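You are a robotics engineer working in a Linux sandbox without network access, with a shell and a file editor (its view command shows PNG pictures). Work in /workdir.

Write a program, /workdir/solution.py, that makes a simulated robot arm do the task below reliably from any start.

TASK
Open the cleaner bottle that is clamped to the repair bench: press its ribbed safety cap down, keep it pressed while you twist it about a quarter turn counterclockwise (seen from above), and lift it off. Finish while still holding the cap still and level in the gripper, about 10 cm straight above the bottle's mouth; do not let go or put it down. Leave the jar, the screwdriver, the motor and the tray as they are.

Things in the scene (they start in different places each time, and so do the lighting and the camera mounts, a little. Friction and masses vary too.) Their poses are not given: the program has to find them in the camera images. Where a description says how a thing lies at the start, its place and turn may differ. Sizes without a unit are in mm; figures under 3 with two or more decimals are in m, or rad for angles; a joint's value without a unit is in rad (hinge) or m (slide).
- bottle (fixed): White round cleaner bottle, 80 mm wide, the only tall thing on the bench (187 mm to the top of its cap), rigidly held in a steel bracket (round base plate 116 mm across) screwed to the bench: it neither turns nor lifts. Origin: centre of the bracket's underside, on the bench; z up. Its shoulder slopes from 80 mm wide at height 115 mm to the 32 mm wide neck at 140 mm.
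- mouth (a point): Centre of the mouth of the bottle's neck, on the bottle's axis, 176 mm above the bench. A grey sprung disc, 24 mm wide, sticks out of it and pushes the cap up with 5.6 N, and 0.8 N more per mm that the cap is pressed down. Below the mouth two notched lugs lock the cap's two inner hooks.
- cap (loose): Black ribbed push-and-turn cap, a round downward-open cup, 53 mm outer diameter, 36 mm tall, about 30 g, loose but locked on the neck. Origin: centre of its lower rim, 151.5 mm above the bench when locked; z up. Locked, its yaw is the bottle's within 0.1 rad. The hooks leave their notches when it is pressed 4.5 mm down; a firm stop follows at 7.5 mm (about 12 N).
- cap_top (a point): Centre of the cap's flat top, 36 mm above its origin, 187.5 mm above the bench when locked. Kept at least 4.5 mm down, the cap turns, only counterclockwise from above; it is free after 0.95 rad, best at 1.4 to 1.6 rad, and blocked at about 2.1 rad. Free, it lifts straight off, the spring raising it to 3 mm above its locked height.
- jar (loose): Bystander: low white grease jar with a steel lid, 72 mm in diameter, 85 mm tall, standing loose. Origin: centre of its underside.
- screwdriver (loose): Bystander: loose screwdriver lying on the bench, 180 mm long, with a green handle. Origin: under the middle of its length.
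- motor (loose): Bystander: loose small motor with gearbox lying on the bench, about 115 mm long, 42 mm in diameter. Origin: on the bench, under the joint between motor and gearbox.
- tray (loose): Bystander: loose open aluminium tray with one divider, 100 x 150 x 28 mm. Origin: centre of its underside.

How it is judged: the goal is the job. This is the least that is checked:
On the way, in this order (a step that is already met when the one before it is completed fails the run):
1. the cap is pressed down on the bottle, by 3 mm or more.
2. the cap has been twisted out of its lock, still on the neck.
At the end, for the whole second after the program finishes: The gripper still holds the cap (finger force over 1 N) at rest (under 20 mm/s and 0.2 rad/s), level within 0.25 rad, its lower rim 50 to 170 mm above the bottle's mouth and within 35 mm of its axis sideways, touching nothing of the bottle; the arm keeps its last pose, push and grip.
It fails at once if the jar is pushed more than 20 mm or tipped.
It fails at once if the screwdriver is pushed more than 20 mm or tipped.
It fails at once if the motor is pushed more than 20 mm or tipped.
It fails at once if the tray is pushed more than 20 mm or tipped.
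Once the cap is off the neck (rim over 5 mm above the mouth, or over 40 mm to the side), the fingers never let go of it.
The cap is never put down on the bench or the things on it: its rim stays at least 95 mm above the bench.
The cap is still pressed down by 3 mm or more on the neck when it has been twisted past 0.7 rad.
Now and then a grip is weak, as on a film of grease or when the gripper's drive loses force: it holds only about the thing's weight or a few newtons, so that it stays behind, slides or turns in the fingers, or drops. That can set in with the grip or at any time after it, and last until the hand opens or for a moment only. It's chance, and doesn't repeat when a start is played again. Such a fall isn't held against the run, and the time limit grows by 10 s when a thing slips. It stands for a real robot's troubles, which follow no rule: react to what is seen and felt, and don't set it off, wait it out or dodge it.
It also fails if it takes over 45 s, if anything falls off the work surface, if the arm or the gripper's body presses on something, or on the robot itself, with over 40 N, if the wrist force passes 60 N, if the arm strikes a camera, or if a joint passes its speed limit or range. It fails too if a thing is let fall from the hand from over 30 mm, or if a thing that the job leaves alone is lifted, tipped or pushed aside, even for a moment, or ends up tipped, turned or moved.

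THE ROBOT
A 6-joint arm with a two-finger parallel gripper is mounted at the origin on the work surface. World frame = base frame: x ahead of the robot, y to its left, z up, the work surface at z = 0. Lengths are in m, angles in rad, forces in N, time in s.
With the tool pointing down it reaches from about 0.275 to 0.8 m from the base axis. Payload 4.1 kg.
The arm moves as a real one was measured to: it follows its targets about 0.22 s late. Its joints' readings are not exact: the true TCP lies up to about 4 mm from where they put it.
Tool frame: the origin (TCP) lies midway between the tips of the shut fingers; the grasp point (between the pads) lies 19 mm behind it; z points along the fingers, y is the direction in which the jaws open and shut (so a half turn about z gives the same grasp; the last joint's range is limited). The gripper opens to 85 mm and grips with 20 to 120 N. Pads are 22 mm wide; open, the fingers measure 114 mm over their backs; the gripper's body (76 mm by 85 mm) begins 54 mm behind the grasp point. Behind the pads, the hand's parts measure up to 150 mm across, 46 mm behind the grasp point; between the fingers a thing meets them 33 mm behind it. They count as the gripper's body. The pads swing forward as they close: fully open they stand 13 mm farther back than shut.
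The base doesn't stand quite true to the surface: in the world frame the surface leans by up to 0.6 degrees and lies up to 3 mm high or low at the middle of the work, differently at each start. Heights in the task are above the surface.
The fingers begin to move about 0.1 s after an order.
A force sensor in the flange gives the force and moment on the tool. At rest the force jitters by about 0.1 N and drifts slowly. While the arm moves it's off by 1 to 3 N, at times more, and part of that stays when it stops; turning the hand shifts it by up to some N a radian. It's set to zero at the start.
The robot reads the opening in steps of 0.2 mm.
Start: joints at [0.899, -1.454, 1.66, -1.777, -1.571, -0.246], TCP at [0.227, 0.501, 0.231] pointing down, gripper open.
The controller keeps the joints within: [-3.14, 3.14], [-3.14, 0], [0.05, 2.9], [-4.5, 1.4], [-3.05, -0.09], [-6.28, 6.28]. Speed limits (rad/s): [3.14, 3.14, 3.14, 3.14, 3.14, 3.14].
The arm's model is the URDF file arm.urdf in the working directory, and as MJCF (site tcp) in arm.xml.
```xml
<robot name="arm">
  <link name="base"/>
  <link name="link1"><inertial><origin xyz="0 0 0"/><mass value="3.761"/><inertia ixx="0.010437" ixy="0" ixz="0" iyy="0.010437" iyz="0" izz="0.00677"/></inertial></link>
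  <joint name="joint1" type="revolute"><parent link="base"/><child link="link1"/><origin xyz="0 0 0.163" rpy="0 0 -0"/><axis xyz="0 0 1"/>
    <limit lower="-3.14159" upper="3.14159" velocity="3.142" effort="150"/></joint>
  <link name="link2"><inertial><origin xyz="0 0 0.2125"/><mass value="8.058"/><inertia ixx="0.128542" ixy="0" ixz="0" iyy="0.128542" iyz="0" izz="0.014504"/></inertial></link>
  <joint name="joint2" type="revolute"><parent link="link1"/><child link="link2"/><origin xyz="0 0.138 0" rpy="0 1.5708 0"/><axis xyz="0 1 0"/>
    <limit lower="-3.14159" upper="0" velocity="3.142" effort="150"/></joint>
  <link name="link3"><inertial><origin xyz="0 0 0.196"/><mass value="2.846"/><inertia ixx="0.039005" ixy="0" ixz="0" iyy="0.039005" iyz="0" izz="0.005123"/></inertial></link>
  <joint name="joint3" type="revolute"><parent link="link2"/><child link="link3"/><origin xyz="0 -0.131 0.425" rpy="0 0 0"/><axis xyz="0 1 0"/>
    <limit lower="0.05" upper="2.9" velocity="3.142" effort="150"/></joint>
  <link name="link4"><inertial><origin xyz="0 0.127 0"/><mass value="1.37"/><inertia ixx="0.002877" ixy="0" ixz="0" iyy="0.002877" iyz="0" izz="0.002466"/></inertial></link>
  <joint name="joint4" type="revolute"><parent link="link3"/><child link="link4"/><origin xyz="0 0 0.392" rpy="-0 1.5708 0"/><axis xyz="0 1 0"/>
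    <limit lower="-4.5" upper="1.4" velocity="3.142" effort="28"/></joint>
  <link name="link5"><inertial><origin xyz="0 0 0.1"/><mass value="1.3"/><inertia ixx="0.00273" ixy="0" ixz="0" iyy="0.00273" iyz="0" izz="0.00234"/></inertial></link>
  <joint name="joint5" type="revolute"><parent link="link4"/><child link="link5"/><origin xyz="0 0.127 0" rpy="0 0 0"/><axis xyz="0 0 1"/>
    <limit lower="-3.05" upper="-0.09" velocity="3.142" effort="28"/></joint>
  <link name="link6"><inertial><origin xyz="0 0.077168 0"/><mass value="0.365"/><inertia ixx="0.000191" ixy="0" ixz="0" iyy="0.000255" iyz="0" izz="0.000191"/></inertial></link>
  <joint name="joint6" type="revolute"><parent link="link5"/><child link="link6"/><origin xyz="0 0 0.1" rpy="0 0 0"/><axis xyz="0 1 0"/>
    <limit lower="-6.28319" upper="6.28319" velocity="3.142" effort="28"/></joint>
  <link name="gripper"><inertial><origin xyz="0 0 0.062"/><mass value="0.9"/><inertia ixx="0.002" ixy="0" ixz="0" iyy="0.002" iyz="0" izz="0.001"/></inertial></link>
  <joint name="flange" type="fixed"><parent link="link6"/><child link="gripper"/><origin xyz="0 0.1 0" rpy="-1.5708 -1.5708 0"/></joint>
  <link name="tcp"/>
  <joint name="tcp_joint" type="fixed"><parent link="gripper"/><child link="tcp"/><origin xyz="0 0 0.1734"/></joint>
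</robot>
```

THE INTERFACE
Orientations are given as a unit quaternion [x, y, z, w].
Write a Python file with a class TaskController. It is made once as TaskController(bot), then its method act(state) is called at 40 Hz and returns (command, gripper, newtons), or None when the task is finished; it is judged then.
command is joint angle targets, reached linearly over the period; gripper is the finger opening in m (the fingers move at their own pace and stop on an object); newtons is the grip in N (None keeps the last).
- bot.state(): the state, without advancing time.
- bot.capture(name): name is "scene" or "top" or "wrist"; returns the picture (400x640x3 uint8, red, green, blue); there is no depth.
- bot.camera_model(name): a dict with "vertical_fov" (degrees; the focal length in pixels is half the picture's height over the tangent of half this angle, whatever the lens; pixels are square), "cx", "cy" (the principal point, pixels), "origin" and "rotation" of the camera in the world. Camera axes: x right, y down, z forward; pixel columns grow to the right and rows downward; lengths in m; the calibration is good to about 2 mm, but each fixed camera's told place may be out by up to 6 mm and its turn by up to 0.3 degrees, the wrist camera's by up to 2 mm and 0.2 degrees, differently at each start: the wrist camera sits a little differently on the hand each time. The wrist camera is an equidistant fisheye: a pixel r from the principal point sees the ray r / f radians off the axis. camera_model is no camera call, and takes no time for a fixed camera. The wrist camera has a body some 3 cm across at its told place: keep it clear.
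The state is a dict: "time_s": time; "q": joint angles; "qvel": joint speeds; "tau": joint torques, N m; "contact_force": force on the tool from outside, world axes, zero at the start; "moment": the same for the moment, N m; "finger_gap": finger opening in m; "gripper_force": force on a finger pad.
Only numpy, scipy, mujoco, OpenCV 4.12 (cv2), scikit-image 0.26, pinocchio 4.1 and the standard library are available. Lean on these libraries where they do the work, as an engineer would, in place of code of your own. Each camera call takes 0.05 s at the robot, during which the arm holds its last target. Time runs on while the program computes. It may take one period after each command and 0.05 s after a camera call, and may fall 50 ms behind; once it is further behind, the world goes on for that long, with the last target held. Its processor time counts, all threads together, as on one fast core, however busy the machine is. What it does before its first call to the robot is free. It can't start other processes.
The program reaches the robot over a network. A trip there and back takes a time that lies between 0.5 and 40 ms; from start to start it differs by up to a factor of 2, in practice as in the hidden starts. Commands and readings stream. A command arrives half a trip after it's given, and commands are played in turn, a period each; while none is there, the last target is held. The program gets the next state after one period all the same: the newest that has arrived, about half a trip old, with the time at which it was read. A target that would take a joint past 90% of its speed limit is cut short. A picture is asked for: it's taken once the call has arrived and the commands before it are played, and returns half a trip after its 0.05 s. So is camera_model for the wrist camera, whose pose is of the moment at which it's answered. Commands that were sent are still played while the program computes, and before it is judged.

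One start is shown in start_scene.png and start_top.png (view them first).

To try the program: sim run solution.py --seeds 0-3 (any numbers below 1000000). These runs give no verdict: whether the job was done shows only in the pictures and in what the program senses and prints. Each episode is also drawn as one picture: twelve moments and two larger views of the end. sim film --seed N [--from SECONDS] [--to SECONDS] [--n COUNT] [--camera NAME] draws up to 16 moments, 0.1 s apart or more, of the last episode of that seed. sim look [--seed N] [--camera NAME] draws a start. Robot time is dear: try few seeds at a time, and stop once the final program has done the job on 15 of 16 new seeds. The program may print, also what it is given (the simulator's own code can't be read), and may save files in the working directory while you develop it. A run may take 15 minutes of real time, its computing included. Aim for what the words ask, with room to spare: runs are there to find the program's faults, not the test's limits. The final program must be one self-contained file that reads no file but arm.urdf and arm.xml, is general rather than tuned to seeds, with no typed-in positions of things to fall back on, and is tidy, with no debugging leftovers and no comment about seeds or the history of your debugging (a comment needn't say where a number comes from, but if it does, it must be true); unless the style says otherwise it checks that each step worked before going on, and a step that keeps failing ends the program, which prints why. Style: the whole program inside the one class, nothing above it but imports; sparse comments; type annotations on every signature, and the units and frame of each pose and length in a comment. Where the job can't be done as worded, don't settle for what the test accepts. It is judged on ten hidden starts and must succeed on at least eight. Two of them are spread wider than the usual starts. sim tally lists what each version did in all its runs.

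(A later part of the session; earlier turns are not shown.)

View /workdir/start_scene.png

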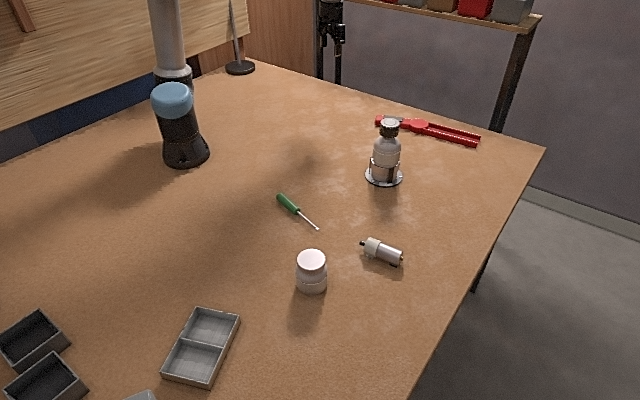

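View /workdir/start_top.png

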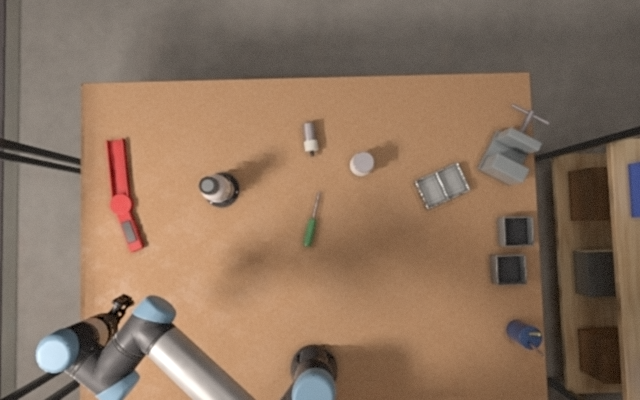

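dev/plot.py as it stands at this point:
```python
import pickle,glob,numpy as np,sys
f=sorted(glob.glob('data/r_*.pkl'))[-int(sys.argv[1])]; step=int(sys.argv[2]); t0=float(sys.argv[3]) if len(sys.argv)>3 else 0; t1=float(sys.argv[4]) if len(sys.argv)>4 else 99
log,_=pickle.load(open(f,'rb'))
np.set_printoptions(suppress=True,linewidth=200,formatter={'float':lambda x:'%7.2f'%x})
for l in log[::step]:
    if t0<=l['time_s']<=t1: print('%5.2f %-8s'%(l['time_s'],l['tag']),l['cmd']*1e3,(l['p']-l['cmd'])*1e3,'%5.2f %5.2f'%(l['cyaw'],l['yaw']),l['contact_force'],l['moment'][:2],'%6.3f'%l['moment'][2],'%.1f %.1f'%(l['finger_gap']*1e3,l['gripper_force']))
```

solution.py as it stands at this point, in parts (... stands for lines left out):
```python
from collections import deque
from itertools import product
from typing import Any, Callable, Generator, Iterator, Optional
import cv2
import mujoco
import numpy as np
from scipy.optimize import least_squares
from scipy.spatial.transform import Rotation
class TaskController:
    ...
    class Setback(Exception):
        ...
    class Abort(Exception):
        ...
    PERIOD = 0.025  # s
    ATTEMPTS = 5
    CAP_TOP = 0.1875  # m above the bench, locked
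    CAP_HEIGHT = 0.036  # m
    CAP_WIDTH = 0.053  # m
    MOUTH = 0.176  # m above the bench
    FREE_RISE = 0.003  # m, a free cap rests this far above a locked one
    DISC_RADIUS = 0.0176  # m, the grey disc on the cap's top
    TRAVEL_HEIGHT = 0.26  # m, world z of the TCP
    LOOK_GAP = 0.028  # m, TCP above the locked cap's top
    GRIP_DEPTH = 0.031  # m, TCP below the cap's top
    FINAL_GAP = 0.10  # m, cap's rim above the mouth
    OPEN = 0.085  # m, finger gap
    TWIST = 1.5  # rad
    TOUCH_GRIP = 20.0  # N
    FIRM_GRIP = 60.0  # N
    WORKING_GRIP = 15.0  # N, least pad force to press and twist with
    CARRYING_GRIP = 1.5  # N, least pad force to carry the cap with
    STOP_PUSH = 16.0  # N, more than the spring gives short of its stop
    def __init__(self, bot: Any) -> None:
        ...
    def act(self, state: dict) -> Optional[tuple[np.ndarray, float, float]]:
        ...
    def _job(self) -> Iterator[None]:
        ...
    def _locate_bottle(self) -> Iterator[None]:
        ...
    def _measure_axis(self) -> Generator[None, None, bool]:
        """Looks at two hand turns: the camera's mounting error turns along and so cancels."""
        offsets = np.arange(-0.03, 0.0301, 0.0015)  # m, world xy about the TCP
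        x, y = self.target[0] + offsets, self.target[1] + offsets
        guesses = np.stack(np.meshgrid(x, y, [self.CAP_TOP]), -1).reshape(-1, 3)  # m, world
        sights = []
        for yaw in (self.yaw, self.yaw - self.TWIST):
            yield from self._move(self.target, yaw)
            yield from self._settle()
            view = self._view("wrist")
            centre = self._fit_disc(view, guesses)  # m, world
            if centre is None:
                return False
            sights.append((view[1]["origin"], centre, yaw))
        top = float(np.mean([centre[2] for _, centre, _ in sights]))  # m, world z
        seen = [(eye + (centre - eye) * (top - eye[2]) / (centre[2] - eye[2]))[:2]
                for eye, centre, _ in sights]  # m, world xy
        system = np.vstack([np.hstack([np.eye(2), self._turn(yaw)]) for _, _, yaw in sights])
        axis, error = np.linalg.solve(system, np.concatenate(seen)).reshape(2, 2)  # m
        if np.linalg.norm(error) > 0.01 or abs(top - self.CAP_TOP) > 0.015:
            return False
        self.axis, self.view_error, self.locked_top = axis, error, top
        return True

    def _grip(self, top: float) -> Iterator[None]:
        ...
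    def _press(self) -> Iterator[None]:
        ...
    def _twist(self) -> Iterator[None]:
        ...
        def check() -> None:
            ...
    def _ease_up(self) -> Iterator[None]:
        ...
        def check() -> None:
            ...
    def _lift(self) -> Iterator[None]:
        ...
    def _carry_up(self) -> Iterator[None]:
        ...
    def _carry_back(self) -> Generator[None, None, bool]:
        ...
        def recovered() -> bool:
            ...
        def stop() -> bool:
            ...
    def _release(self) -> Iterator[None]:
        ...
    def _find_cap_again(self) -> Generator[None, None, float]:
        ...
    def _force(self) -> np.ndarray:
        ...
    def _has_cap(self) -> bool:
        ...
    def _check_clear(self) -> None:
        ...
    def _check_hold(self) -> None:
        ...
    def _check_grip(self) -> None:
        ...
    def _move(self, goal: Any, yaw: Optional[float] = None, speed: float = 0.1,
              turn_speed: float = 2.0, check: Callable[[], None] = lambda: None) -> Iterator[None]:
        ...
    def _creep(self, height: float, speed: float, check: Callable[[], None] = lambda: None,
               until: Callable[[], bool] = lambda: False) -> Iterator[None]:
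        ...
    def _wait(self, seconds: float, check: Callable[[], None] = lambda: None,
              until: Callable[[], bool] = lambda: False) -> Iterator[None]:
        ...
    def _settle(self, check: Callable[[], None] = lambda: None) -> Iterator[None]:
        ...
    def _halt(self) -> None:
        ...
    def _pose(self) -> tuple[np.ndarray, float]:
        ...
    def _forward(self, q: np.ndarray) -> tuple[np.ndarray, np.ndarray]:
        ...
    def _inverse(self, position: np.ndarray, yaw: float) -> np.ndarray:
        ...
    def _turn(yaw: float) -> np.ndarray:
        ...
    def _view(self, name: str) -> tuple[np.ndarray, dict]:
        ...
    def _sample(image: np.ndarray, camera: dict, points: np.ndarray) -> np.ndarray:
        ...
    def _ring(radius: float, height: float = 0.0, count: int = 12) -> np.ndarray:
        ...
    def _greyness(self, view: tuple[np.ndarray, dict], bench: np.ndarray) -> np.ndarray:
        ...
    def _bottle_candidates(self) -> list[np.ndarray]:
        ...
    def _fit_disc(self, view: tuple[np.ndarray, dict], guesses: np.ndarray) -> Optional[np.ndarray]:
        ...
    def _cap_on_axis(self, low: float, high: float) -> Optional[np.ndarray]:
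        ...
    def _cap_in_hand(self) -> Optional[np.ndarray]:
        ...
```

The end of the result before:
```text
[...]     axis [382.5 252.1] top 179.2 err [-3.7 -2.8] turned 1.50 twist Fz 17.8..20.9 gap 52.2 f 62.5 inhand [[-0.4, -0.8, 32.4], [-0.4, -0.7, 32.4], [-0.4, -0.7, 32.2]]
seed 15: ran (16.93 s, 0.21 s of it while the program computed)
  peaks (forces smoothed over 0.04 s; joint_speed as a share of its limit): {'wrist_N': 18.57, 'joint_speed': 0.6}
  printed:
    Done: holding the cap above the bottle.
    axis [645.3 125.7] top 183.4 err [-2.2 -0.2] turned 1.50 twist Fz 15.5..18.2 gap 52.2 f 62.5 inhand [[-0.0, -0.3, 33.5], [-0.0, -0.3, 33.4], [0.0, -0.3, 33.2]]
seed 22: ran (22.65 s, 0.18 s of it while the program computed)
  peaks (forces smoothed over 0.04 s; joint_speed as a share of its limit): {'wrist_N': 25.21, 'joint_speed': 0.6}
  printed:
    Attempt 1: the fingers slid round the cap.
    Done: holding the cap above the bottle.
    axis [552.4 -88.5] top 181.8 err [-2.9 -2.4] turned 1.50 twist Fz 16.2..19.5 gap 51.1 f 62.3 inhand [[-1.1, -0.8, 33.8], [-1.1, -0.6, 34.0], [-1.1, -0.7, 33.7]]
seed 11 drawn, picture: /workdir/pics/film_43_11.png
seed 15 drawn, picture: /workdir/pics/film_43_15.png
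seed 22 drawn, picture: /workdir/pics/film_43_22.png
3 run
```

```bash
cd /workdir; python3 - <<'E'
import pickle,glob,numpy as np,subprocess
fs=sorted(glob.glob('data/r_*.pkl'))
for k in (1,2,3):
    log,_=pickle.load(open(fs[-k],'rb'))
    if log[-1]['time_s']>20:
        t=[l['time_s'] for l in log if l['tag']=='release'][0]
        print(subprocess.run(f'python3 dev/plot.py {k} 3 {t-3} {t+1.5}; python3 dev/plot.py {k} 6 {t+3} {t+9}',shell=True,capture_output=True,text=True).stdout)
E
```

```text
 6.53 grip     [ 552.42  -88.49  150.78] [   0.00   -0.01    3.24] -0.35 -0.36 [  -0.02    1.72    0.03] [   0.02   -0.00]  0.044 85.0 0.0
 6.60 grip     [ 552.42  -88.49  150.78] [  -0.02    0.01    1.73] -0.35 -0.36 [   0.23    1.77    0.47] [   0.04   -0.01]  0.047 85.0 0.0
 6.67 grip     [ 552.42  -88.49  150.78] [  -0.02    0.00    0.90] -0.35 -0.36 [   0.09    1.64    0.72] [   0.02   -0.01]  0.044 85.0 0.0
 6.75 grip     [ 552.42  -88.49  150.78] [  -0.01    0.01    0.47] -0.35 -0.35 [  -0.03    1.80    0.53] [   0.03   -0.02]  0.059 85.0 0.0
 6.83 grip     [ 552.42  -88.49  150.78] [  -0.00    0.00    0.24] -0.35 -0.35 [   0.09    1.82    0.45] [   0.02   -0.01]  0.051 85.0 0.0
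 6.90 grip     [ 552.42  -88.49  150.78] [  -0.00    0.00    0.13] -0.35 -0.35 [   0.17    1.80    0.33] [   0.02   -0.01]  0.053 77.3 0.0
 6.97 grip     [ 552.42  -88.49  150.78] [  -0.00    0.00    0.06] -0.35 -0.35 [   0.29    2.04    0.48] [   0.04   -0.01]  0.052 67.1 0.0
 7.05 grip     [ 552.42  -88.49  150.78] [  -0.00    0.00    0.02] -0.35 -0.35 [   0.04    1.98    0.51] [   0.05   -0.02]  0.060 56.2 0.0
 7.12 grip     [ 552.42  -88.49  150.78] [   0.10   -0.01    0.25] -0.35 -0.35 [  -1.38    2.43    3.84] [   0.18    0.34]  0.061 53.2 22.2
 7.20 grip     [ 552.42  -88.49  150.78] [   0.11    0.00    0.27] -0.35 -0.35 [  -1.21    2.81    5.76] [   0.25    0.31]  0.054 52.2 61.4
 7.28 grip     [ 552.42  -88.49  150.78] [   0.16   -0.02    0.39] -0.35 -0.35 [  -1.33    2.74    5.56] [   0.24    0.34]  0.059 52.2 61.5
 7.35 grip     [ 552.42  -88.49  150.78] [   0.16   -0.02    0.40] -0.35 -0.35 [  -1.28    2.54    5.45] [   0.22    0.32]  0.059 52.2 61.5
 7.42 grip     [ 552.42  -88.49  150.78] [   0.16   -0.03    0.40] -0.35 -0.35 [  -1.43    2.64    5.51] [   0.23    0.34]  0.066 52.2 61.5
 7.50 press    [ 552.42  -88.49  150.38] [   0.16   -0.02    0.80] -0.35 -0.35 [  -1.18    2.75    5.48] [   0.22    0.32]  0.060 52.2 61.5
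 7.58 press    [ 552.42  -88.49  149.78] [   0.16   -0.02    1.38] -0.35 -0.35 [  -1.32    2.67    5.44] [   0.24    0.34]  0.063 52.2 61.5
 7.65 press    [ 552.42  -88.49  149.18] [   0.17   -0.02    1.83] -0.35 -0.35 [  -1.49    2.92    5.50] [   0.23    0.37]  0.062 52.2 61.5
 7.72 press    [ 552.42  -88.49  148.58] [   0.17   -0.02    2.10] -0.35 -0.35 [  -1.51    3.00    6.07] [   0.25    0.39]  0.071 52.2 61.5
 7.80 press    [ 552.42  -88.49  147.98] [   0.17   -0.03    2.27] -0.35 -0.35 [  -1.65    3.27    6.32] [   0.26    0.44]  0.074 52.2 61.5
 7.88 press    [ 552.42  -88.49  147.38] [   0.18   -0.03    2.36] -0.35 -0.35 [  -1.93    3.19    6.98] [   0.26    0.47]  0.070 52.2 61.5
 7.95 press    [ 552.42  -88.49  146.82] [   0.18   -0.04    2.39] -0.35 -0.35 [  -2.10    3.24    7.40] [   0.28    0.50]  0.078 52.2 61.6
 8.03 press    [ 552.42  -88.49  146.29] [   0.19   -0.04    2.38] -0.35 -0.35 [  -2.61    3.25    7.73] [   0.28    0.55]  0.070 52.2 61.6
 8.10 press    [ 552.42  -88.49  145.80] [   0.20   -0.05    2.33] -0.35 -0.35 [  -2.44    2.87    8.23] [   0.28    0.58]  0.075 52.2 61.6
 8.18 press    [ 552.42  -88.49  145.33] [   0.21   -0.05    2.27] -0.35 -0.35 [  -2.54    3.22    8.71] [   0.30    0.64]  0.070 52.2 61.6
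 8.25 press    [ 552.42  -88.49  144.90] [   0.21   -0.06    2.20] -0.35 -0.35 [  -2.60    3.33    9.16] [   0.32    0.69]  0.068 52.2 61.7
 8.32 press    [ 552.42  -88.49  144.50] [   0.21   -0.06    2.12] -0.35 -0.35 [  -2.54    3.13    9.24] [   0.32    0.73]  0.059 52.2 61.7
 8.40 press    [ 552.42  -88.49  144.11] [   0.22   -0.07    2.06] -0.35 -0.35 [  -3.00    3.29    9.76] [   0.33    0.75]  0.069 52.2 61.7
 8.47 press    [ 552.42  -88.49  143.75] [   0.23   -0.07    2.01] -0.35 -0.35 [  -3.20    3.14    9.85] [   0.33    0.81]  0.075 52.2 61.8
 8.55 press    [ 552.42  -88.49  143.40] [   0.23   -0.08    1.96] -0.35 -0.35 [  -3.58    3.15   10.04] [   0.34    0.84]  0.075 52.2 61.8
 8.62 press    [ 552.42  -88.49  143.08] [   0.24   -0.08    1.91] -0.35 -0.35 [  -3.55    3.19   10.38] [   0.34    0.87]  0.068 52.2 61.8
 8.70 press    [ 552.42  -88.49  142.78] [   0.25   -0.08    1.86] -0.35 -0.35 [  -3.81    2.91   10.72] [   0.36    0.89]  0.063 52.2 61.8
 8.78 press    [ 552.42  -88.49  142.51] [   0.25   -0.09    1.80] -0.35 -0.35 [  -3.91    3.22   11.17] [   0.35    0.93]  0.075 52.2 61.9
 8.85 press    [ 552.42  -88.49  142.26] [   0.25   -0.09    1.73] -0.35 -0.35 [  -3.97    3.23   11.56] [   0.36    0.95]  0.062 52.2 61.9
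 8.93 press    [ 552.42  -88.49  142.04] [   0.26   -0.09    1.67] -0.35 -0.35 [  -3.92    3.32   11.81] [   0.37    0.95]  0.075 52.2 61.9
 9.00 press    [ 552.42  -88.49  141.85] [   0.35   -0.13    1.77] -0.35 -0.35 [  -4.92    3.69   16.21] [   0.47    1.28]  0.067 52.2 62.3
 9.07 press    [ 552.42  -88.49  142.19] [   0.42   -0.16    1.38] -0.35 -0.35 [  -5.79    3.93   18.81] [   0.54    1.51]  0.067 52.2 62.6
 9.15 press    [ 552.42  -88.49  142.19] [   0.46   -0.18    1.36] -0.35 -0.35 [  -6.83    4.44   20.46] [   0.60    1.73]  0.074 52.2 62.7
 9.22 press    [ 552.42  -88.49  142.19] [   0.46   -0.17    1.37] -0.35 -0.35 [  -6.52    4.15   20.00] [   0.60    1.68]  0.065 52.2 62.7
 9.30 press    [ 552.42  -88.49  142.19] [   0.46   -0.17    1.37] -0.35 -0.35 [  -6.35    4.15   19.60] [   0.58    1.64]  0.070 52.2 62.7
 9.38 press    [ 552.42  -88.49  142.19] [   0.46   -0.17    1.38] -0.35 -0.35 [  -6.14    4.31   19.66] [   0.58    1.62]  0.060 52.2 62.7
 9.45 twist    [ 552.42  -88.49  142.19] [   0.46   -0.17    1.38] -0.35 -0.35 [  -6.22    4.21   19.55] [   0.57    1.60]  0.067 52.2 62.7
 9.53 release  [ 552.56  -88.45  143.59] [  -0.19    0.04   -1.18] -0.35 -0.35 [  -1.29    3.42    3.51] [   0.22    0.44]  0.061 50.9 72.7
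 9.60 release  [ 552.56  -88.45  143.59] [  -0.19    0.05   -1.26] -0.35 -0.35 [  -0.65    3.48    0.10] [   0.14    0.19]  0.022 50.9 72.6
 9.68 release  [ 552.56  -88.45  143.59] [  -0.23    0.08   -1.16] -0.35 -0.35 [   0.21    3.03   -1.42] [   0.25   -0.01]  0.063 52.4 1.6
 9.75 release  [ 552.56  -88.45  143.59] [  -0.06    0.00   -0.59] -0.35 -0.35 [  -0.28    1.83    0.54] [   0.03   -0.00]  0.061 62.8 0.0
 9.82 release  [ 552.56  -88.45  143.59] [  -0.02   -0.01   -0.29] -0.35 -0.35 [  -0.22    1.91    0.38] [   0.03    0.01]  0.071 73.3 0.0
 9.90 find_cap [ 552.56  -88.45  143.74] [   0.00   -0.01   -0.29] -0.35 -0.35 [  -0.12    2.17    0.24] [   0.04   -0.00]  0.058 83.1 0.0
 9.97 find_cap [ 552.56  -88.45  145.83] [   0.01    0.00   -2.31] -0.35 -0.35 [   0.06    2.05    0.07] [   0.02   -0.01]  0.066 85.0 0.0
10.05 find_cap [ 552.55  -88.45  150.07] [  -0.04    0.02   -6.38] -0.35 -0.35 [   0.02    1.88    0.22] [   0.03   -0.01]  0.061 85.0 0.0
10.12 find_cap [ 552.54  -88.46  156.05] [  -0.03    0.02  -11.40] -0.35 -0.35 [   0.39    2.09   -0.33] [   0.02    0.01]  0.060 85.0 0.0
10.20 find_cap [ 552.52  -88.46  163.34] [  -0.04    0.03  -16.42] -0.35 -0.35 [   0.42    2.04   -0.75] [   0.01    0.01]  0.057 85.0 0.0
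10.28 find_cap [ 552.51  -88.46  171.54] [  -0.01    0.02  -20.79] -0.35 -0.35 [   0.27    1.54   -0.79] [   0.01    0.02]  0.052 85.0 0.0
10.35 find_cap [ 552.49  -88.47  180.22] [   0.04    0.00  -24.17] -0.35 -0.35 [  -0.33    1.32   -0.94] [   0.00    0.03]  0.045 85.0 0.0
10.43 find_cap [ 552.48  -88.47  188.97] [   0.10   -0.02  -26.37] -0.35 -0.35 [  -0.18    1.99   -0.81] [   0.02    0.02]  0.056 85.0 0.0
10.50 find_cap [ 552.46  -88.48  197.37] [   0.16   -0.04  -27.30] -0.35 -0.35 [   0.47    2.39   -0.58] [   0.01    0.02]  0.060 85.0 0.0
10.57 find_cap [ 552.45  -88.48  205.01] [   0.21   -0.06  -26.89] -0.35 -0.35 [  -0.55    1.67   -0.52] [   0.01    0.02]  0.054 85.0 0.0
10.65 find_cap [ 552.44  -88.49  211.47] [   0.25   -0.08  -25.13] -0.35 -0.35 [  -0.00    1.90   -0.27] [   0.01    0.02]  0.060 85.0 0.0
10.72 find_cap [ 552.43  -88.49  216.34] [   0.27   -0.09  -22.00] -0.35 -0.35 [   0.17    1.55   -0.01] [   0.02    0.01]  0.058 85.0 0.0
10.80 find_cap [ 552.42  -88.49  219.20] [   0.26   -0.09  -17.49] -0.35 -0.35 [  -0.19    1.60    0.72] [   0.02    0.00]  0.049 85.0 0.0
10.88 find_cap [ 552.42  -88.49  219.78] [   0.24   -0.09  -11.76] -0.35 -0.35 [  -0.38    1.66   -0.16] [   0.01    0.01]  0.048 85.0 0.0
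10.95 find_cap [ 552.42  -88.49  219.78] [   0.20   -0.08   -6.90] -0.35 -0.35 [   0.08    2.02   -0.06] [   0.02    0.02]  0.071 85.0 0.0
12.53 grip     [ 552.42  -88.49  150.25] [   0.07   -0.03   13.74] -0.35 -0.35 [  -0.24    1.84    0.65] [   0.03   -0.02]  0.051 85.0 0.0
12.68 grip     [ 552.42  -88.49  147.09] [   0.03   -0.02    8.33] -0.35 -0.35 [  -0.11    2.10    0.46] [   0.04    0.00]  0.066 85.0 0.0
12.82 grip     [ 552.42  -88.49  147.02] [  -0.01   -0.00    2.96] -0.35 -0.35 [  -0.11    2.14    0.40] [   0.04   -0.01]  0.071 85.0 0.0
12.97 grip     [ 552.42  -88.49  147.02] [  -0.02    0.01    0.82] -0.35 -0.35 [   0.06    1.96    0.68] [   0.03   -0.01]  0.064 85.0 0.0
13.12 grip     [ 552.42  -88.49  147.02] [  -0.01    0.00    0.22] -0.35 -0.35 [  -0.29    1.94    0.50] [   0.03   -0.01]  0.068 85.0 0.0
13.28 grip     [ 552.42  -88.49  147.02] [  -0.00    0.00    0.06] -0.35 -0.35 [  -0.33    2.08    0.64] [   0.05    0.01]  0.067 70.5 0.0
13.43 grip     [ 552.42  -88.49  147.02] [   0.03   -0.08    0.11] -0.35 -0.35 [  -1.34    1.99    2.92] [  -0.05    0.31]  0.062 52.0 20.5
13.57 grip     [ 552.42  -88.49  147.02] [   0.05   -0.10    0.26] -0.35 -0.35 [  -2.36    1.96    4.62] [  -0.01    0.53]  0.085 51.1 61.4
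13.72 grip     [ 552.42  -88.49  147.02] [   0.05   -0.10    0.27] -0.35 -0.35 [  -2.31    1.84    4.26] [  -0.06    0.47]  0.074 51.1 61.5
13.88 press    [ 552.42  -88.49  146.42] [   0.05   -0.10    0.87] -0.35 -0.35 [  -2.32    1.81    4.11] [  -0.05    0.46]  0.074 51.1 61.5
14.03 press    [ 552.42  -88.49  145.23] [   0.10   -0.12    1.92] -0.35 -0.35 [  -3.40    2.41    7.97] [   0.12    0.76]  0.075 51.1 61.8
14.18 press    [ 552.42  -88.49  144.43] [   0.24   -0.14    2.14] -0.35 -0.35 [  -3.46    2.50    9.67] [   0.14    0.74]  0.079 51.1 62.0
14.32 press    [ 552.42  -88.49  143.75] [   0.25   -0.15    1.97] -0.35 -0.35 [  -3.55    2.50   10.34] [   0.17    0.81]  0.075 51.1 62.0
14.47 press    [ 552.42  -88.49  143.16] [   0.25   -0.15    1.83] -0.35 -0.35 [  -3.73    2.33   10.84] [   0.18    0.90]  0.063 51.1 62.1
14.62 press    [ 552.42  -88.49  142.66] [   0.26   -0.15    1.71] -0.35 -0.35 [  -3.86    2.34   11.49] [   0.20    0.96]  0.061 51.1 62.1
14.78 press    [ 552.42  -88.49  142.26] [   0.38   -0.20    1.79] -0.35 -0.35 [  -5.01    2.95   16.52] [   0.34    1.25]  0.054 51.1 62.4
14.93 press    [ 552.42  -88.49  142.60] [   0.50   -0.24    1.39] -0.35 -0.35 [  -6.45    3.31   20.56] [   0.45    1.64]  0.052 51.1 62.9
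15.07 press    [ 552.42  -88.49  142.60] [   0.49   -0.23    1.40] -0.35 -0.35 [  -6.14    3.29   19.81] [   0.42    1.55]  0.064 51.1 62.9
15.22 twist    [ 552.42  -88.49  142.60] [   0.49   -0.24    1.41] -0.35 -0.35 [  -5.96    3.11   19.54] [   0.42    1.53]  0.049 51.1 62.9
15.38 twist    [ 552.42  -88.49  142.60] [   0.55   -0.24    1.42] -0.28 -0.35 [  -4.09    3.10   18.21] [   0.34    1.06]  0.010 51.1 62.8
15.53 twist    [ 552.42  -88.49  142.60] [   0.73   -0.26    1.42] -0.15 -0.31 [  -1.30    2.94   16.70] [   0.25    0.32]  0.018 51.1 62.6
15.68 twist    [ 552.42  -88.49  142.60] [   0.79   -0.26    1.43]  0.01 -0.22 [  -0.64    2.04   16.31] [   0.24    0.20]  0.010 51.1 62.6
15.82 twist    [ 552.42  -88.49  142.60] [   0.80   -0.25    1.43]  0.21 -0.08 [  -0.69    2.48   16.16] [   0.28    0.21]  0.004 51.1 62.6
15.97 twist    [ 552.42  -88.49  142.60] [   0.80   -0.24    1.44]  0.41  0.09 [  -0.75    2.26   16.38] [   0.30    0.23]  0.006 51.1 62.7
16.12 twist    [ 552.42  -88.49  142.60] [   0.81   -0.24    1.46]  0.62  0.28 [  -1.23    1.97   17.31] [   0.32    0.24] -0.015 51.1 62.7
16.27 twist    [ 552.42  -88.49  142.60] [   0.82   -0.23    1.47]  0.81  0.48 [  -1.21    1.71   17.26] [   0.33    0.27] -0.005 51.1 62.7
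16.43 twist    [ 552.42  -88.49  142.60] [   0.82   -0.23    1.49]  0.97  0.68 [  -1.52    2.05   17.38] [   0.34    0.31] -0.013 51.1 62.7
16.57 twist    [ 552.42  -88.49  142.60] [   0.82   -0.23    1.50]  1.08  0.85 [  -1.37    2.22   17.92] [   0.32    0.34] -0.020 51.1 62.7
16.73 twist    [ 552.42  -88.49  142.60] [   0.84   -0.20    1.51]  1.14  1.00 [  -1.13    2.09   18.26] [   0.43    0.28] -0.030 51.1 62.7
16.88 twist    [ 552.42  -88.49  142.60] [   0.83   -0.20    1.51]  1.15  1.09 [  -0.73    1.98   17.70] [   0.37    0.34] -0.037 51.1 62.7
17.02 twist    [ 552.42  -88.49  142.60] [   0.82   -0.22    1.52]  1.15  1.13 [  -1.34    1.23   17.76] [   0.33    0.38] -0.009 51.1 62.7
17.18 twist    [ 552.42  -88.49  142.60] [   0.82   -0.23    1.52]  1.15  1.14 [  -1.17    1.25   17.86] [   0.32    0.36] -0.032 51.1 62.7
17.32 ease_up  [ 552.42  -88.49  143.20] [   0.82   -0.23    0.92]  1.15  1.14 [  -1.31    1.36   17.95] [   0.33    0.38] -0.038 51.1 62.7
17.48 ease_up  [ 552.42  -88.49  145.00] [   0.77   -0.20   -0.78]  1.15  1.15 [   1.36    0.59   12.10] [   0.12   -0.28] -0.005 51.1 62.3
17.62 ease_up  [ 552.42  -88.49  146.80] [   0.72   -0.19   -1.68]  1.15  1.15 [   2.15    0.08   10.57] [   0.07   -0.50]  0.010 51.1 62.1
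17.77 ease_up  [ 552.42  -88.49  148.60] [   0.67   -0.19   -1.96]  1.15  1.15 [   2.57    0.08    9.40] [   0.01   -0.55]  0.005 51.1 62.0
17.93 ease_up  [ 552.42  -88.49  150.40] [   0.59   -0.17   -2.12]  1.15  1.15 [   1.95    0.08    7.71] [  -0.01   -0.45]  0.014 51.1 61.8
18.07 ease_up  [ 552.42  -88.49  152.20] [   0.49   -0.15   -2.27]  1.15  1.15 [   1.34   -0.17    6.05] [  -0.05   -0.39]  0.018 51.1 61.6
18.23 ease_up  [ 552.42  -88.49  154.00] [   0.40   -0.14   -2.40]  1.15  1.15 [   1.09   -0.24    4.82] [  -0.07   -0.27]  0.014 51.1 61.5
18.38 ease_up  [ 552.42  -88.49  155.80] [   0.30   -0.11   -2.54]  1.15  1.15 [   1.12   -0.27    3.67] [  -0.07   -0.22]  0.005 51.1 61.5
```

```bash
cd /workdir; sed -i 's/abs(top - self.CAP_TOP) > 0.015:/abs(top - self.CAP_TOP) > 0.02:  # m/' solution.py; awk 'length>100' solution.py; sed -n 85,290p solution.py; sim run solution.py --seeds 1000-1007
```

```text
        self._halt()
        yield from self._locate_bottle()
        top = self.locked_top  # m, world z of the cap's top
        for attempt in range(1, self.ATTEMPTS + 1):
            try:
                yield from self._grip(top)
                if self.turned < self.TWIST - 0.25:
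                    yield from self._press()
                    yield from self._twist()
                yield from self._ease_up()
                yield from self._lift()
                print("Done: holding the cap above the bottle.")
                return
            except self.Setback as reason:
                print(f"Attempt {attempt}: {reason}.")
                self._halt()
            if attempt < self.ATTEMPTS:
                yield from self._release()
                top = yield from self._find_cap_again()
        raise self.Abort(f"the cap is not off after {self.ATTEMPTS} attempts")

    def _locate_bottle(self) -> Iterator[None]:
        """Visits the likeliest places until the wrist camera confirms the cap."""
        yaws = (self.yaw, self.yaw + self.TWIST / 2)  # rad, world: a second try in other light
        for xy, yaw in product(self._bottle_candidates(), yaws):
            yield from self._move([*self.target[:2], self.TRAVEL_HEIGHT], speed=0.2)
            yield from self._move([*xy, self.TRAVEL_HEIGHT], yaw, speed=0.6)
            yield from self._move([*xy, self.CAP_TOP + self.LOOK_GAP], speed=0.2)
            if (yield from self._measure_axis()):
                return
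        raise self.Abort("the bottle's cap was not found")

    def _measure_axis(self) -> Generator[None, None, bool]:
        """Looks at two hand turns: the camera's mounting error turns along and so cancels."""
        offsets = np.arange(-0.03, 0.0301, 0.0015)  # m, world xy about the TCP
        x, y = self.target[0] + offsets, self.target[1] + offsets
        guesses = np.stack(np.meshgrid(x, y, [self.CAP_TOP]), -1).reshape(-1, 3)  # m, world
        sights = []
        for yaw in (self.yaw, self.yaw - self.TWIST):
            yield from self._move(self.target, yaw)
            yield from self._settle()
            view = self._view("wrist")
            centre = self._fit_disc(view, guesses)  # m, world
            if centre is None:
                return False
            sights.append((view[1]["origin"], centre, yaw))
        top = float(np.mean([centre[2] for _, centre, _ in sights]))  # m, world z
        seen = [(eye + (centre - eye) * (top - eye[2]) / (centre[2] - eye[2]))[:2]
                for eye, centre, _ in sights]  # m, world xy
        system = np.vstack([np.hstack([np.eye(2), self._turn(yaw)]) for _, _, yaw in sights])
        axis, error = np.linalg.solve(system, np.concatenate(seen)).reshape(2, 2)  # m
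        if np.linalg.norm(error) > 0.01 or abs(top - self.CAP_TOP) > 0.02:  # m
            return False
        self.axis, self.view_error, self.locked_top = axis, error, top
        return True

    def _grip(self, top: float) -> Iterator[None]:
        """Takes the cap, whose top is at world z `top` (m), by its ribs."""
        self.depth = self.GRIP_DEPTH
        self.tare = np.mean(self.forces, axis=0)
        yield from self._move([*self.axis, self.target[2]], speed=0.05)
        yield from self._move([*self.axis, top - self.depth], speed=0.08, check=self._check_clear)
        yield from self._settle()
        self.tare = np.mean(self.forces, axis=0)
        self.opening, self.newtons = 0.0, self.TOUCH_GRIP
        yield from self._wait(1.2, until=lambda: self.state["gripper_force"] > self.WORKING_GRIP)
        yield from self._wait(0.1)
        if self.state["finger_gap"] < self.CAP_WIDTH - 0.008:  # m
            raise self.Abort("there is no cap on the bottle's neck")
        if np.linalg.norm(self._force()[:2]) > 15.0:
            raise self.Setback("the fingers closed off centre")
        self.newtons = self.FIRM_GRIP
        yield from self._wait(0.3, check=self._check_grip)

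    def _press(self) -> Iterator[None]:
        """Pushes the cap down to its stop, more slowly as the spring's force grows."""
        floor = self.locked_top - self.depth - 0.0135  # m, world z of the TCP, well past the stop
        while self._force()[2] < self.STOP_PUSH:
            self._check_grip()
            if self.target[2] < floor:
                raise self.Setback("the fingers slid down the cap")
            speed = np.clip(0.001 * (14.0 - self._force()[2]), 0.0025, 0.008)  # m/s
            self.target[2] -= speed * self.PERIOD
            yield
        self.target[2] += 0.0004  # m, takes back what the lagging arm has yet to travel
        yield from self._wait(0.35, check=self._check_grip)
        if self._force()[2] < 11.0:
            raise self.Setback("the cap did not stay pressed")

    def _twist(self) -> Iterator[None]:
        """Turns the pressed cap, counting only the turn made with a sound grip."""
        zero = self._pose()[1] - self.turned  # rad, world: hand's yaw with the cap locked
        gap, moment = self.state["finger_gap"], self.state["moment"][2]  # m; N m about world z

        def check() -> None:
            self._check_grip()
            if self._force()[2] < 7.0:
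                raise self.Setback("the cap rose in the fingers while twisting")
            if abs(self.state["finger_gap"] - gap) > 0.001:  # m
                raise self.Setback("the fingers slid round the cap")
            self.turned = self._pose()[1] - zero
            if abs(self.state["moment"][2] - moment) > 0.8:
                raise self.Setback("the cap would not turn further")

        yield from self._move(self.target, zero + self.TWIST, turn_speed=1.4, check=check)
        yield from self._settle(check)

    def _ease_up(self) -> Iterator[None]:
        """Raises the cap off its spring, still round the neck, and checks that it came along."""
        def check() -> None:
            self._check_grip()
            if self._force()[2] < -7.0:
                self.turned = 0.45  # rad, the middle of the range in which the hooks hold
                raise self.Setback("the cap is still hooked")

        rest = self.locked_top + self.FREE_RISE - self.depth  # m, world z of the TCP
        start = max(rest, self.target[2])  # m, world z
        yield from self._creep(start + 0.005, 0.012, check=check)
        yield from self._move([*self.axis, start + 0.013], speed=0.04, check=check)
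        yield from self._settle(check)
        held = self._cap_in_hand()  # m from the TCP, world axes
        if held is not None and held[2] < self.depth - 0.008:
            raise self.Setback("the cap stayed behind on the neck")

    def _lift(self) -> Iterator[None]:
        """Carries the cap straight up; if the hold fails, heads back to seat it on the neck."""
        for _ in range(self.ATTEMPTS):
            try:
                yield from self._carry_up()
                return
            except self.Setback as reason:
                self._halt()
                if not (yield from self._carry_back()):
                    raise
                print(f"Lifting again: {reason}, but the grip is back.")
        raise self.Abort("the grip keeps failing in the air")

    def _carry_up(self) -> Iterator[None]:
        mouth = self.locked_top - self.CAP_TOP + self.MOUTH  # m, world z
        for _ in range(2):
            height = mouth + self.FINAL_GAP + self.CAP_HEIGHT - self.depth  # m, world z of the TCP
            yield from self._move([*self.axis, height], speed=0.15, check=self._check_hold)
            yield from self._settle(self._check_hold)
            first = self._cap_in_hand()  # m from the TCP, world axes
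            if first is None or abs(first[2] - self.depth) < 0.01:
                break
            self.depth = first[2]
        yield from self._wait(0.25, check=self._check_hold)
        second = self._cap_in_hand()  # m from the TCP, world axes
        yield from self._wait(0.1, check=self._check_hold)
        if first is None or second is None:
            print("The held cap cannot be seen; going by the fingers alone.")
        elif np.linalg.norm(second - first) > 0.003:
            raise self.Setback("the cap is sliding in the fingers")
        elif np.linalg.norm(second[:2]) > 0.005:
            raise self.Setback("the cap has tilted in the fingers")

    def _carry_back(self) -> Generator[None, None, bool]:
        """Lowers a badly held cap on to the neck; True if a lost grip came back on the way."""
        was_weak = self.state["gripper_force"] < self.CARRYING_GRIP

        def recovered() -> bool:
            return was_weak and self._has_cap() and self.state["gripper_force"] > self.WORKING_GRIP

        def stop() -> bool:
            landed = self._pose()[0][2] < near and self._force()[2] > 8.0
            return landed or recovered() or not self._has_cap()

        rest = self.locked_top + self.FREE_RISE - self.depth  # m, world z of the TCP
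        clear = self.locked_top + self.CAP_HEIGHT - self.depth  # m, world z: rim above the spring
        near = clear + 0.02  # m, world z
        for height, speed in ((near, 0.15), (clear, 0.05), (rest, 0.02)):
            yield from self._creep(min(height, self.target[2]), speed, until=stop)
        yield from self._wait(0.3, until=stop)
        self._halt()
        return recovered()

    def _release(self) -> Iterator[None]:
        """Lets the spring up first, so that it cannot throw the cap, then opens the hand."""
        yield from self._creep(self.target[2] + 0.012, 0.012, until=lambda: self._force()[2] < 3.0)
        self.opening = self.OPEN
        yield from self._wait(1.5, until=lambda: self.state["finger_gap"] > self.OPEN - 0.005)
        if self.state["finger_gap"] < self.OPEN - 0.005:
            raise self.Abort("the hand does not open")

    def _find_cap_again(self) -> Generator[None, None, float]:
        """Returns the world z (m) of the top of the cap that was left on the neck."""
        for gap in (self.LOOK_GAP + 0.01, self.LOOK_GAP + 0.04):  # m
            yield from self._move([*self.axis, self.locked_top + gap], speed=0.12)
            yield from self._settle()
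            centre = self._cap_on_axis(self.locked_top - 0.012, self.locked_top + 0.035)
            if centre is not None and np.linalg.norm(centre[:2] - self.axis) < 0.012:
                return float(centre[2])
        print("The cap is not seen level on the neck; feeling for it.")
        return self.locked_top + 0.01

    # Touch

    def _force(self) -> np.ndarray:
        """Force on the tool (N, world axes) since the last tare."""
        return np.mean(self.forces, axis=0) - self.tare

    def _has_cap(self) -> bool:
        return abs(self.state["finger_gap"] - self.CAP_WIDTH) < 0.005  # m

    def _check_clear(self) -> None:
seed 1000: ran (17.23 s, 0.18 s of it while the program computed)
  peaks (forces smoothed over 0.04 s; joint_speed as a share of its limit): {'wrist_N': 21.39, 'joint_speed': 0.6}
  printed:
    Done: holding the cap above the bottle.
seed 1001: ran (16.96 s, 0.2 s of it while the program computed)
  peaks (forces smoothed over 0.04 s; joint_speed as a share of its limit): {'wrist_N': 18.59, 'joint_speed': 0.6}
  printed:
    Done: holding the cap above the bottle.
seed 1002: ran (21.52 s, 0.21 s of it while the program computed)
  peaks (forces smoothed over 0.04 s; joint_speed as a share of its limit): {'wrist_N': 19.09, 'joint_speed': 0.6}
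  printed:
    Attempt 1: the grip is weak.
    Done: holding the cap above the bottle.
seed 1003: ran (16.04 s, 0.21 s of it while the program computed)
  peaks (forces smoothed over 0.04 s; joint_speed as a share of its limit): {'wrist_N': 22.14, 'joint_speed': 0.6}
  printed:
    Done: holding the cap above the bottle.
seed 1004: ran (20.72 s, 0.17 s of it while the program computed)
  peaks (forces smoothed over 0.04 s; joint_speed as a share of its limit): {'wrist_N': 21.73, 'joint_speed': 0.6}
  printed:
    Attempt 1: the grip is weak.
    Done: holding the cap above the bottle.
seed 1005: ran (16.51 s, 0.18 s of it while the program computed)
  peaks (forces smoothed over 0.04 s; joint_speed as a share of its limit): {'wrist_N': 19.17, 'joint_speed': 0.6}
  printed:
    Done: holding the cap above the bottle.
seed 1006: ran (21.47 s, 0.13 s of it while the program computed)
  peaks (forces smoothed over 0.04 s; joint_speed as a share of its limit): {'wrist_N': 20.15, 'joint_speed': 0.6}
  printed:
    Attempt 1: the grip is weak.
    Done: holding the cap above the bottle.
seed 1007: ran (17.03 s, 0.12 s of it while the program computed)
  peaks (forces smoothed over 0.04 s; joint_speed as a share of its limit): {'wrist_N': 21.93, 'joint_speed': 0.6}
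  printed:
    Done: holding the cap above the bottle.
seed 1000 drawn, picture: /workdir/pics/film_51_1000.png
seed 1001 drawn, picture: /workdir/pics/film_51_1001.png
seed 1002 drawn, picture: /workdir/pics/film_51_1002.png
seed 1003 drawn, picture: /workdir/pics/film_51_1003.png
seed 1004 drawn, picture: /workdir/pics/film_51_1004.png
seed 1005 drawn, picture: /workdir/pics/film_51_1005.png
seed 1006 drawn, picture: /workdir/pics/film_51_1006.png
seed 1007 drawn, picture: /workdir/pics/film_51_1007.png
8 run
```

```bash
cd /workdir; sim run solution.py --seeds 1008-1015 | grep -v drawn; python3 - <<'E'
import cv2,glob,numpy as np
ims=[]
for s in range(1000,1016):
    im=cv2.imread(sorted(glob.glob(f'pics/film_*_{s}.png'))[-1])
    t=np.hstack([im[0:225,60:260],im[450:675,960:1160],im[800:1025,220:420]]).copy(); cv2.putText(t,str(s),(4,215),0,.6,(255,255,255),2); ims.append(t)
ims+= [np.zeros_like(ims[0])]*2
cv2.imwrite('pics/ends.png',np.vstack([np.hstack(ims[i:i+3]) for i in range(0,18,3)]))
E
sim tally
```

View /workdir/pics/ends.png

```text
seed 1008: ran (22.44 s, 0.18 s of it while the program computed)
  peaks (forces smoothed over 0.04 s; joint_speed as a share of its limit): {'wrist_N': 19.43, 'joint_speed': 0.6}
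  printed:
    Attempt 1: the grip is weak.
    Done: holding the cap above the bottle.
seed 1009: ran (23.26 s, 0.2 s of it while the program computed)
  peaks (forces smoothed over 0.04 s; joint_speed as a share of its limit): {'wrist_N': 19.65, 'joint_speed': 0.6}
  printed:
    Attempt 1: the fingers slid down the cap.
    Done: holding the cap above the bottle.
seed 1010: ran (29.92 s, 0.17 s of it while the program computed)
  peaks (forces smoothed over 0.04 s; joint_speed as a share of its limit): {'wrist_N': 19.74, 'joint_speed': 0.6}
  printed:
    Attempt 1: the grip is weak.
    Attempt 2: the grip is weak.
    Attempt 3: the grip is weak.
    Done: holding the cap above the bottle.
seed 1011: ran (26.14 s, 0.13 s of it while the program computed)
  peaks (forces smoothed over 0.04 s; joint_speed as a share of its limit): {'wrist_N': 21.26, 'joint_speed': 0.6}
  printed:
    Attempt 1: the grip is weak.
    Attempt 2: the grip is weak.
    Done: holding the cap above the bottle.
seed 1012: ran (16.11 s, 0.17 s of it while the program computed)
  peaks (forces smoothed over 0.04 s; joint_speed as a share of its limit): {'wrist_N': 20.31, 'joint_speed': 0.6}
  printed:
    Done: holding the cap above the bottle.
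seed 1013: ran (16.63 s, 0.12 s of it while the program computed)
  peaks (forces smoothed over 0.04 s; joint_speed as a share of its limit): {'wrist_N': 19.43, 'joint_speed': 0.6}
  printed:
    Done: holding the cap above the bottle.
seed 1014: ran (17.17 s, 0.17 s of it while the program computed)
  peaks (forces smoothed over 0.04 s; joint_speed as a share of its limit): {'wrist_N': 20.16, 'joint_speed': 0.6}
  printed:
    Done: holding the cap above the bottle.
seed 1015: ran (17.04 s, 0.17 s of it while the program computed)
  peaks (forces smoothed over 0.04 s; joint_speed as a share of its limit): {'wrist_N': 21.56, 'joint_speed': 0.6}
  printed:
    Done: holding the cap above the bottle.
8 run
versions 1-2: 24 runs
version 3, dev/probe1.py: 3 runs, on seeds 0,6,12; peak wrist force 1 N, highest fall 0 mm, largest shift of a thing to be left alone 0 mm
version 4, dev/probe2.py: 2 runs, on seeds 6; peak wrist force 30 N, highest fall 0 mm, largest shift of a thing to be left alone 0 mm
version 5, dev/t.py: 4 runs, on seeds 0-3; peak wrist force 22 N, highest fall 0 mm, largest shift of a thing to be left alone 0 mm
version 6, dev/inj.py: 1 runs, on seeds 4; peak wrist force 19 N, highest fall 0 mm, largest shift of a thing to be left alone 0 mm
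version 7, dev/inj.py: 1 runs, on seeds 5; peak wrist force 19 N, highest fall 90 mm, largest shift of a thing to be left alone 0 mm
version 8, dev/inj.py: 1 runs, on seeds 7; peak wrist force 22 N, highest fall 0 mm, largest shift of a thing to be left alone 0 mm
version 9, dev/inj.py: 1 runs, on seeds 8; peak wrist force 22 N, highest fall 3 mm, largest shift of a thing to be left alone 0 mm
version 10, dev/inj.py: 1 runs, on seeds 9; peak wrist force 24 N, highest fall 0 mm, largest shift of a thing to be left alone 0 mm
version 11, dev/inj.py: 1 runs, on seeds 10; peak wrist force 18 N, highest fall 0 mm, largest shift of a thing to be left alone 0 mm
version 12, dev/inj.py: 1 runs, on seeds 17; peak wrist force 19 N, highest fall 0 mm, largest shift of a thing to be left alone 0 mm
version 13, dev/t.py: 3 runs, on seeds 11,15,22; peak wrist force 25 N, highest fall 0 mm, largest shift of a thing to be left alone 0 mm
version 14, solution.py as it stands: 16 runs, on seeds 1000-1015; peak wrist force 22 N, highest fall 0 mm, largest shift of a thing to be left alone 0 mm
```

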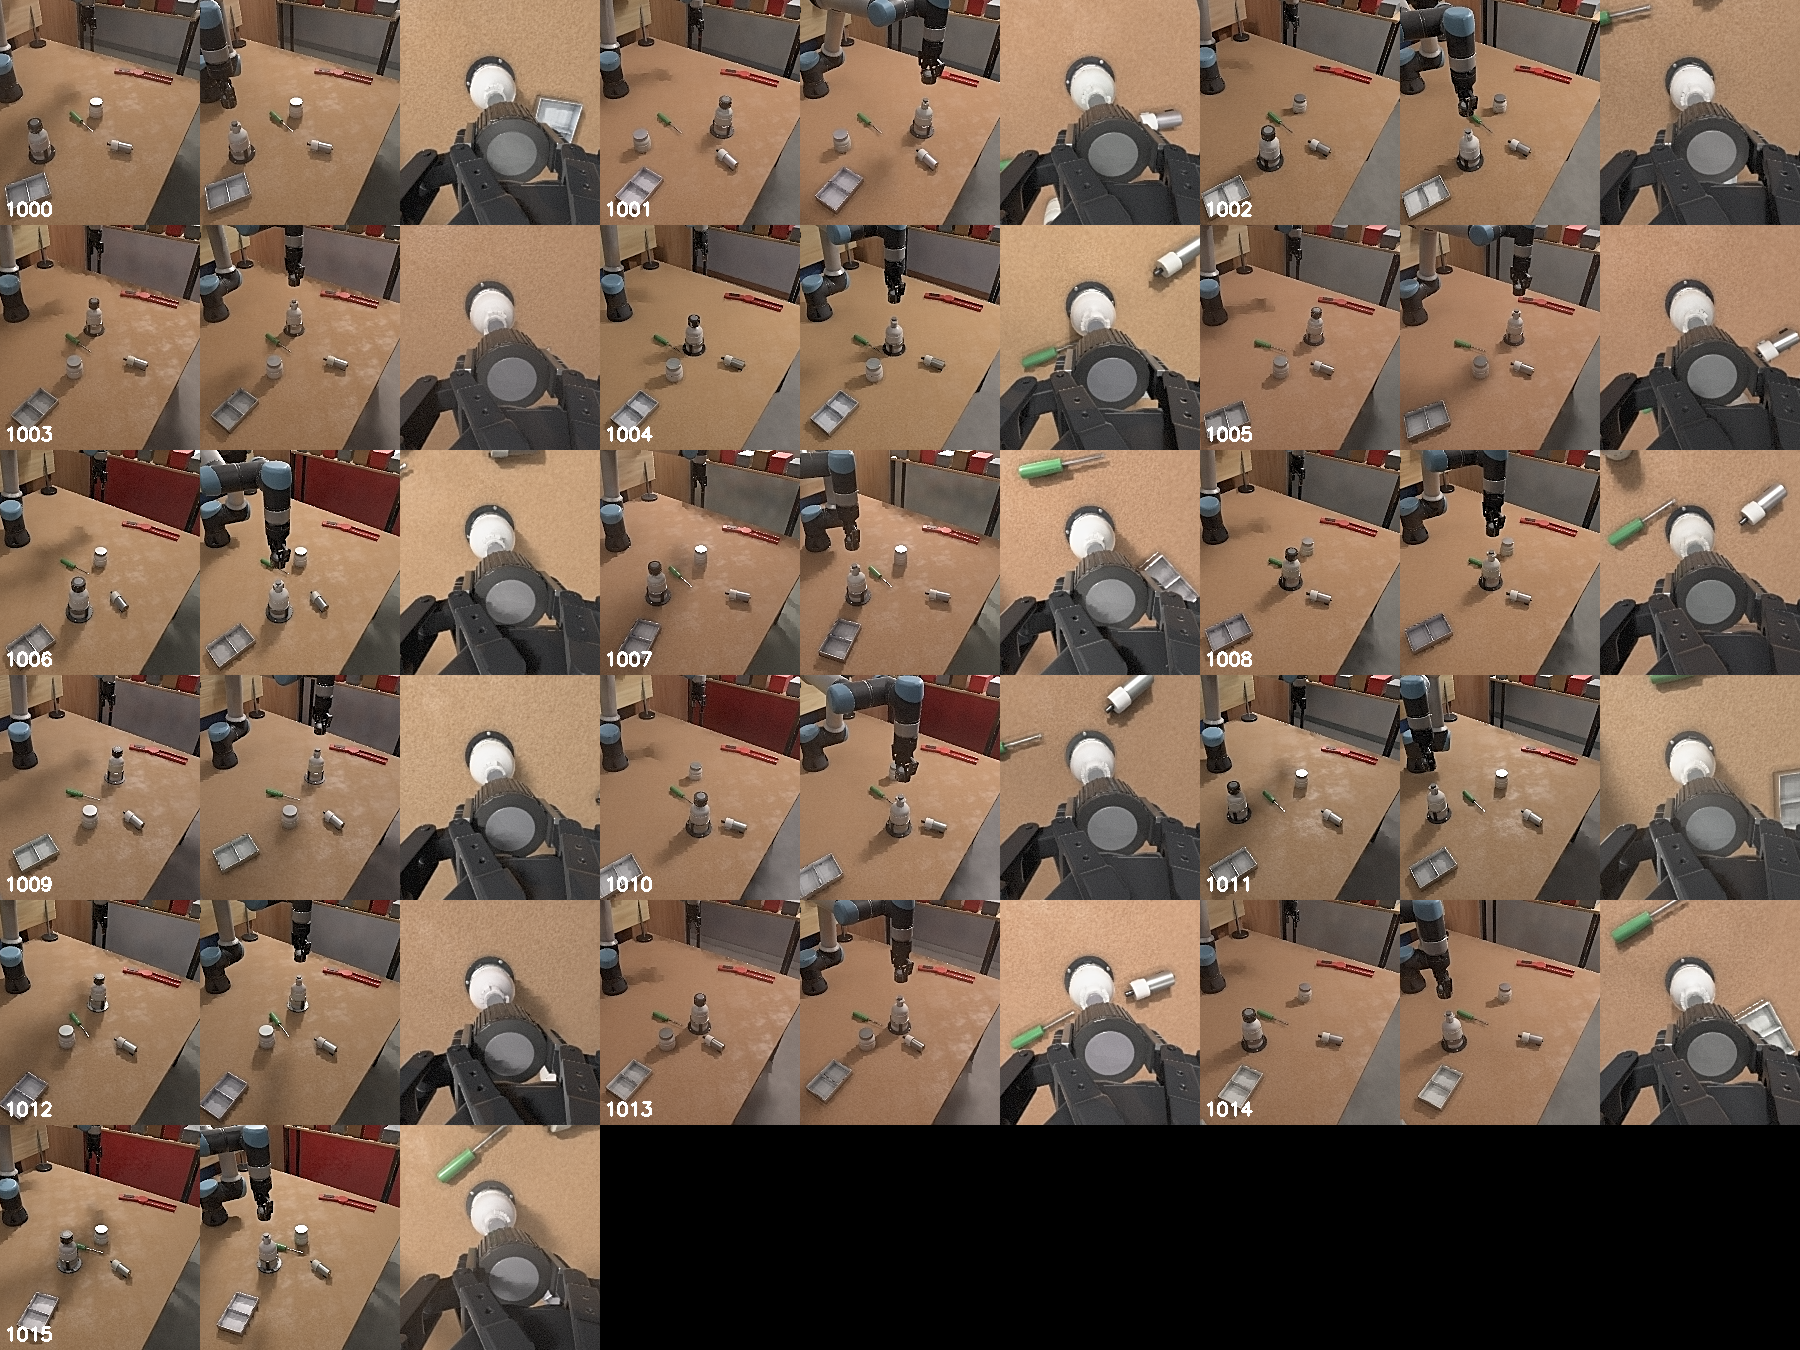

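```bash
cd /workdir; cat solution.py dev/wrap.py > dev/t.py; sim run dev/t.py --seeds 1010-1011 | grep -v drawn; python3 - <<'E'
import pickle,glob,numpy as np
for f in sorted(glob.glob('data/r_*.pkl'))[-2:]:
    log,_=pickle.load(open(f,'rb')); print('run')
    for i in range(1,len(log)):
        if log[i]['finger_gap']<.058<=log[i-1]['finger_gap']:
            print([(round(l['finger_gap']*1e3,1),round(l['gripper_force'],1)) for l in log[i:i+20]])
E
```

```text
seed 1010: ran (17.37 s, 0.16 s of it while the program computed)
  peaks (forces smoothed over 0.04 s; joint_speed as a share of its limit): {'wrist_N': 18.9, 'joint_speed': 0.6}
  printed:
    Done: holding the cap above the bottle.
    axis [665.8 -80.7] top 185.0 err [-2.  -2.6] turned 1.50 twist Fz 16.4..18.3 gap 51.5 f 62.4 inhand [[-0.3, -0.4, 32.8], [-0.3, -0.5, 32.7], [-0.3, -0.4, 32.5]]
seed 1011: ran (17.39 s, 0.17 s of it while the program computed)
  peaks (forces smoothed over 0.04 s; joint_speed as a share of its limit): {'wrist_N': 21.32, 'joint_speed': 0.6}
  printed:
    Done: holding the cap above the bottle.
    axis [ 396.7 -205.1] top 182.9 err [-2.9 -1.9] turned 1.50 twist Fz 16.8..20.6 gap 51.3 f 62.3 inhand [[-0.3, 0.4, 33.5], [-0.3, 0.5, 33.6], [-0.2, 0.5, 33.4]]
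2 run
run
[(56.2, 0.0), (52.4, 16.8), (52.4, 23.8), (52.4, 23.8), (52.4, 23.8), (52.4, 23.8), (51.8, 61.5), (51.8, 61.7), (51.8, 61.8), (51.8, 61.8), (51.8, 61.8), (51.8, 61.8), (51.8, 61.8), (51.8, 61.8), (51.8, 61.8), (51.8, 61.8), (51.8, 61.8), (51.8, 61.8), (51.8, 61.8), (51.8, 61.8)]
run
[(56.2, 0.0), (52.4, 6.6), (52.0, 22.9), (52.0, 22.8), (52.0, 22.8), (52.0, 22.8), (52.0, 22.8), (51.3, 61.4), (51.3, 61.3), (51.3, 61.3), (51.3, 61.3), (51.3, 61.3), (51.3, 61.3), (51.3, 61.3), (51.3, 61.3), (51.3, 61.3), (51.3, 61.3), (51.3, 61.3), (51.3, 61.3), (51.3, 61.3)]
```

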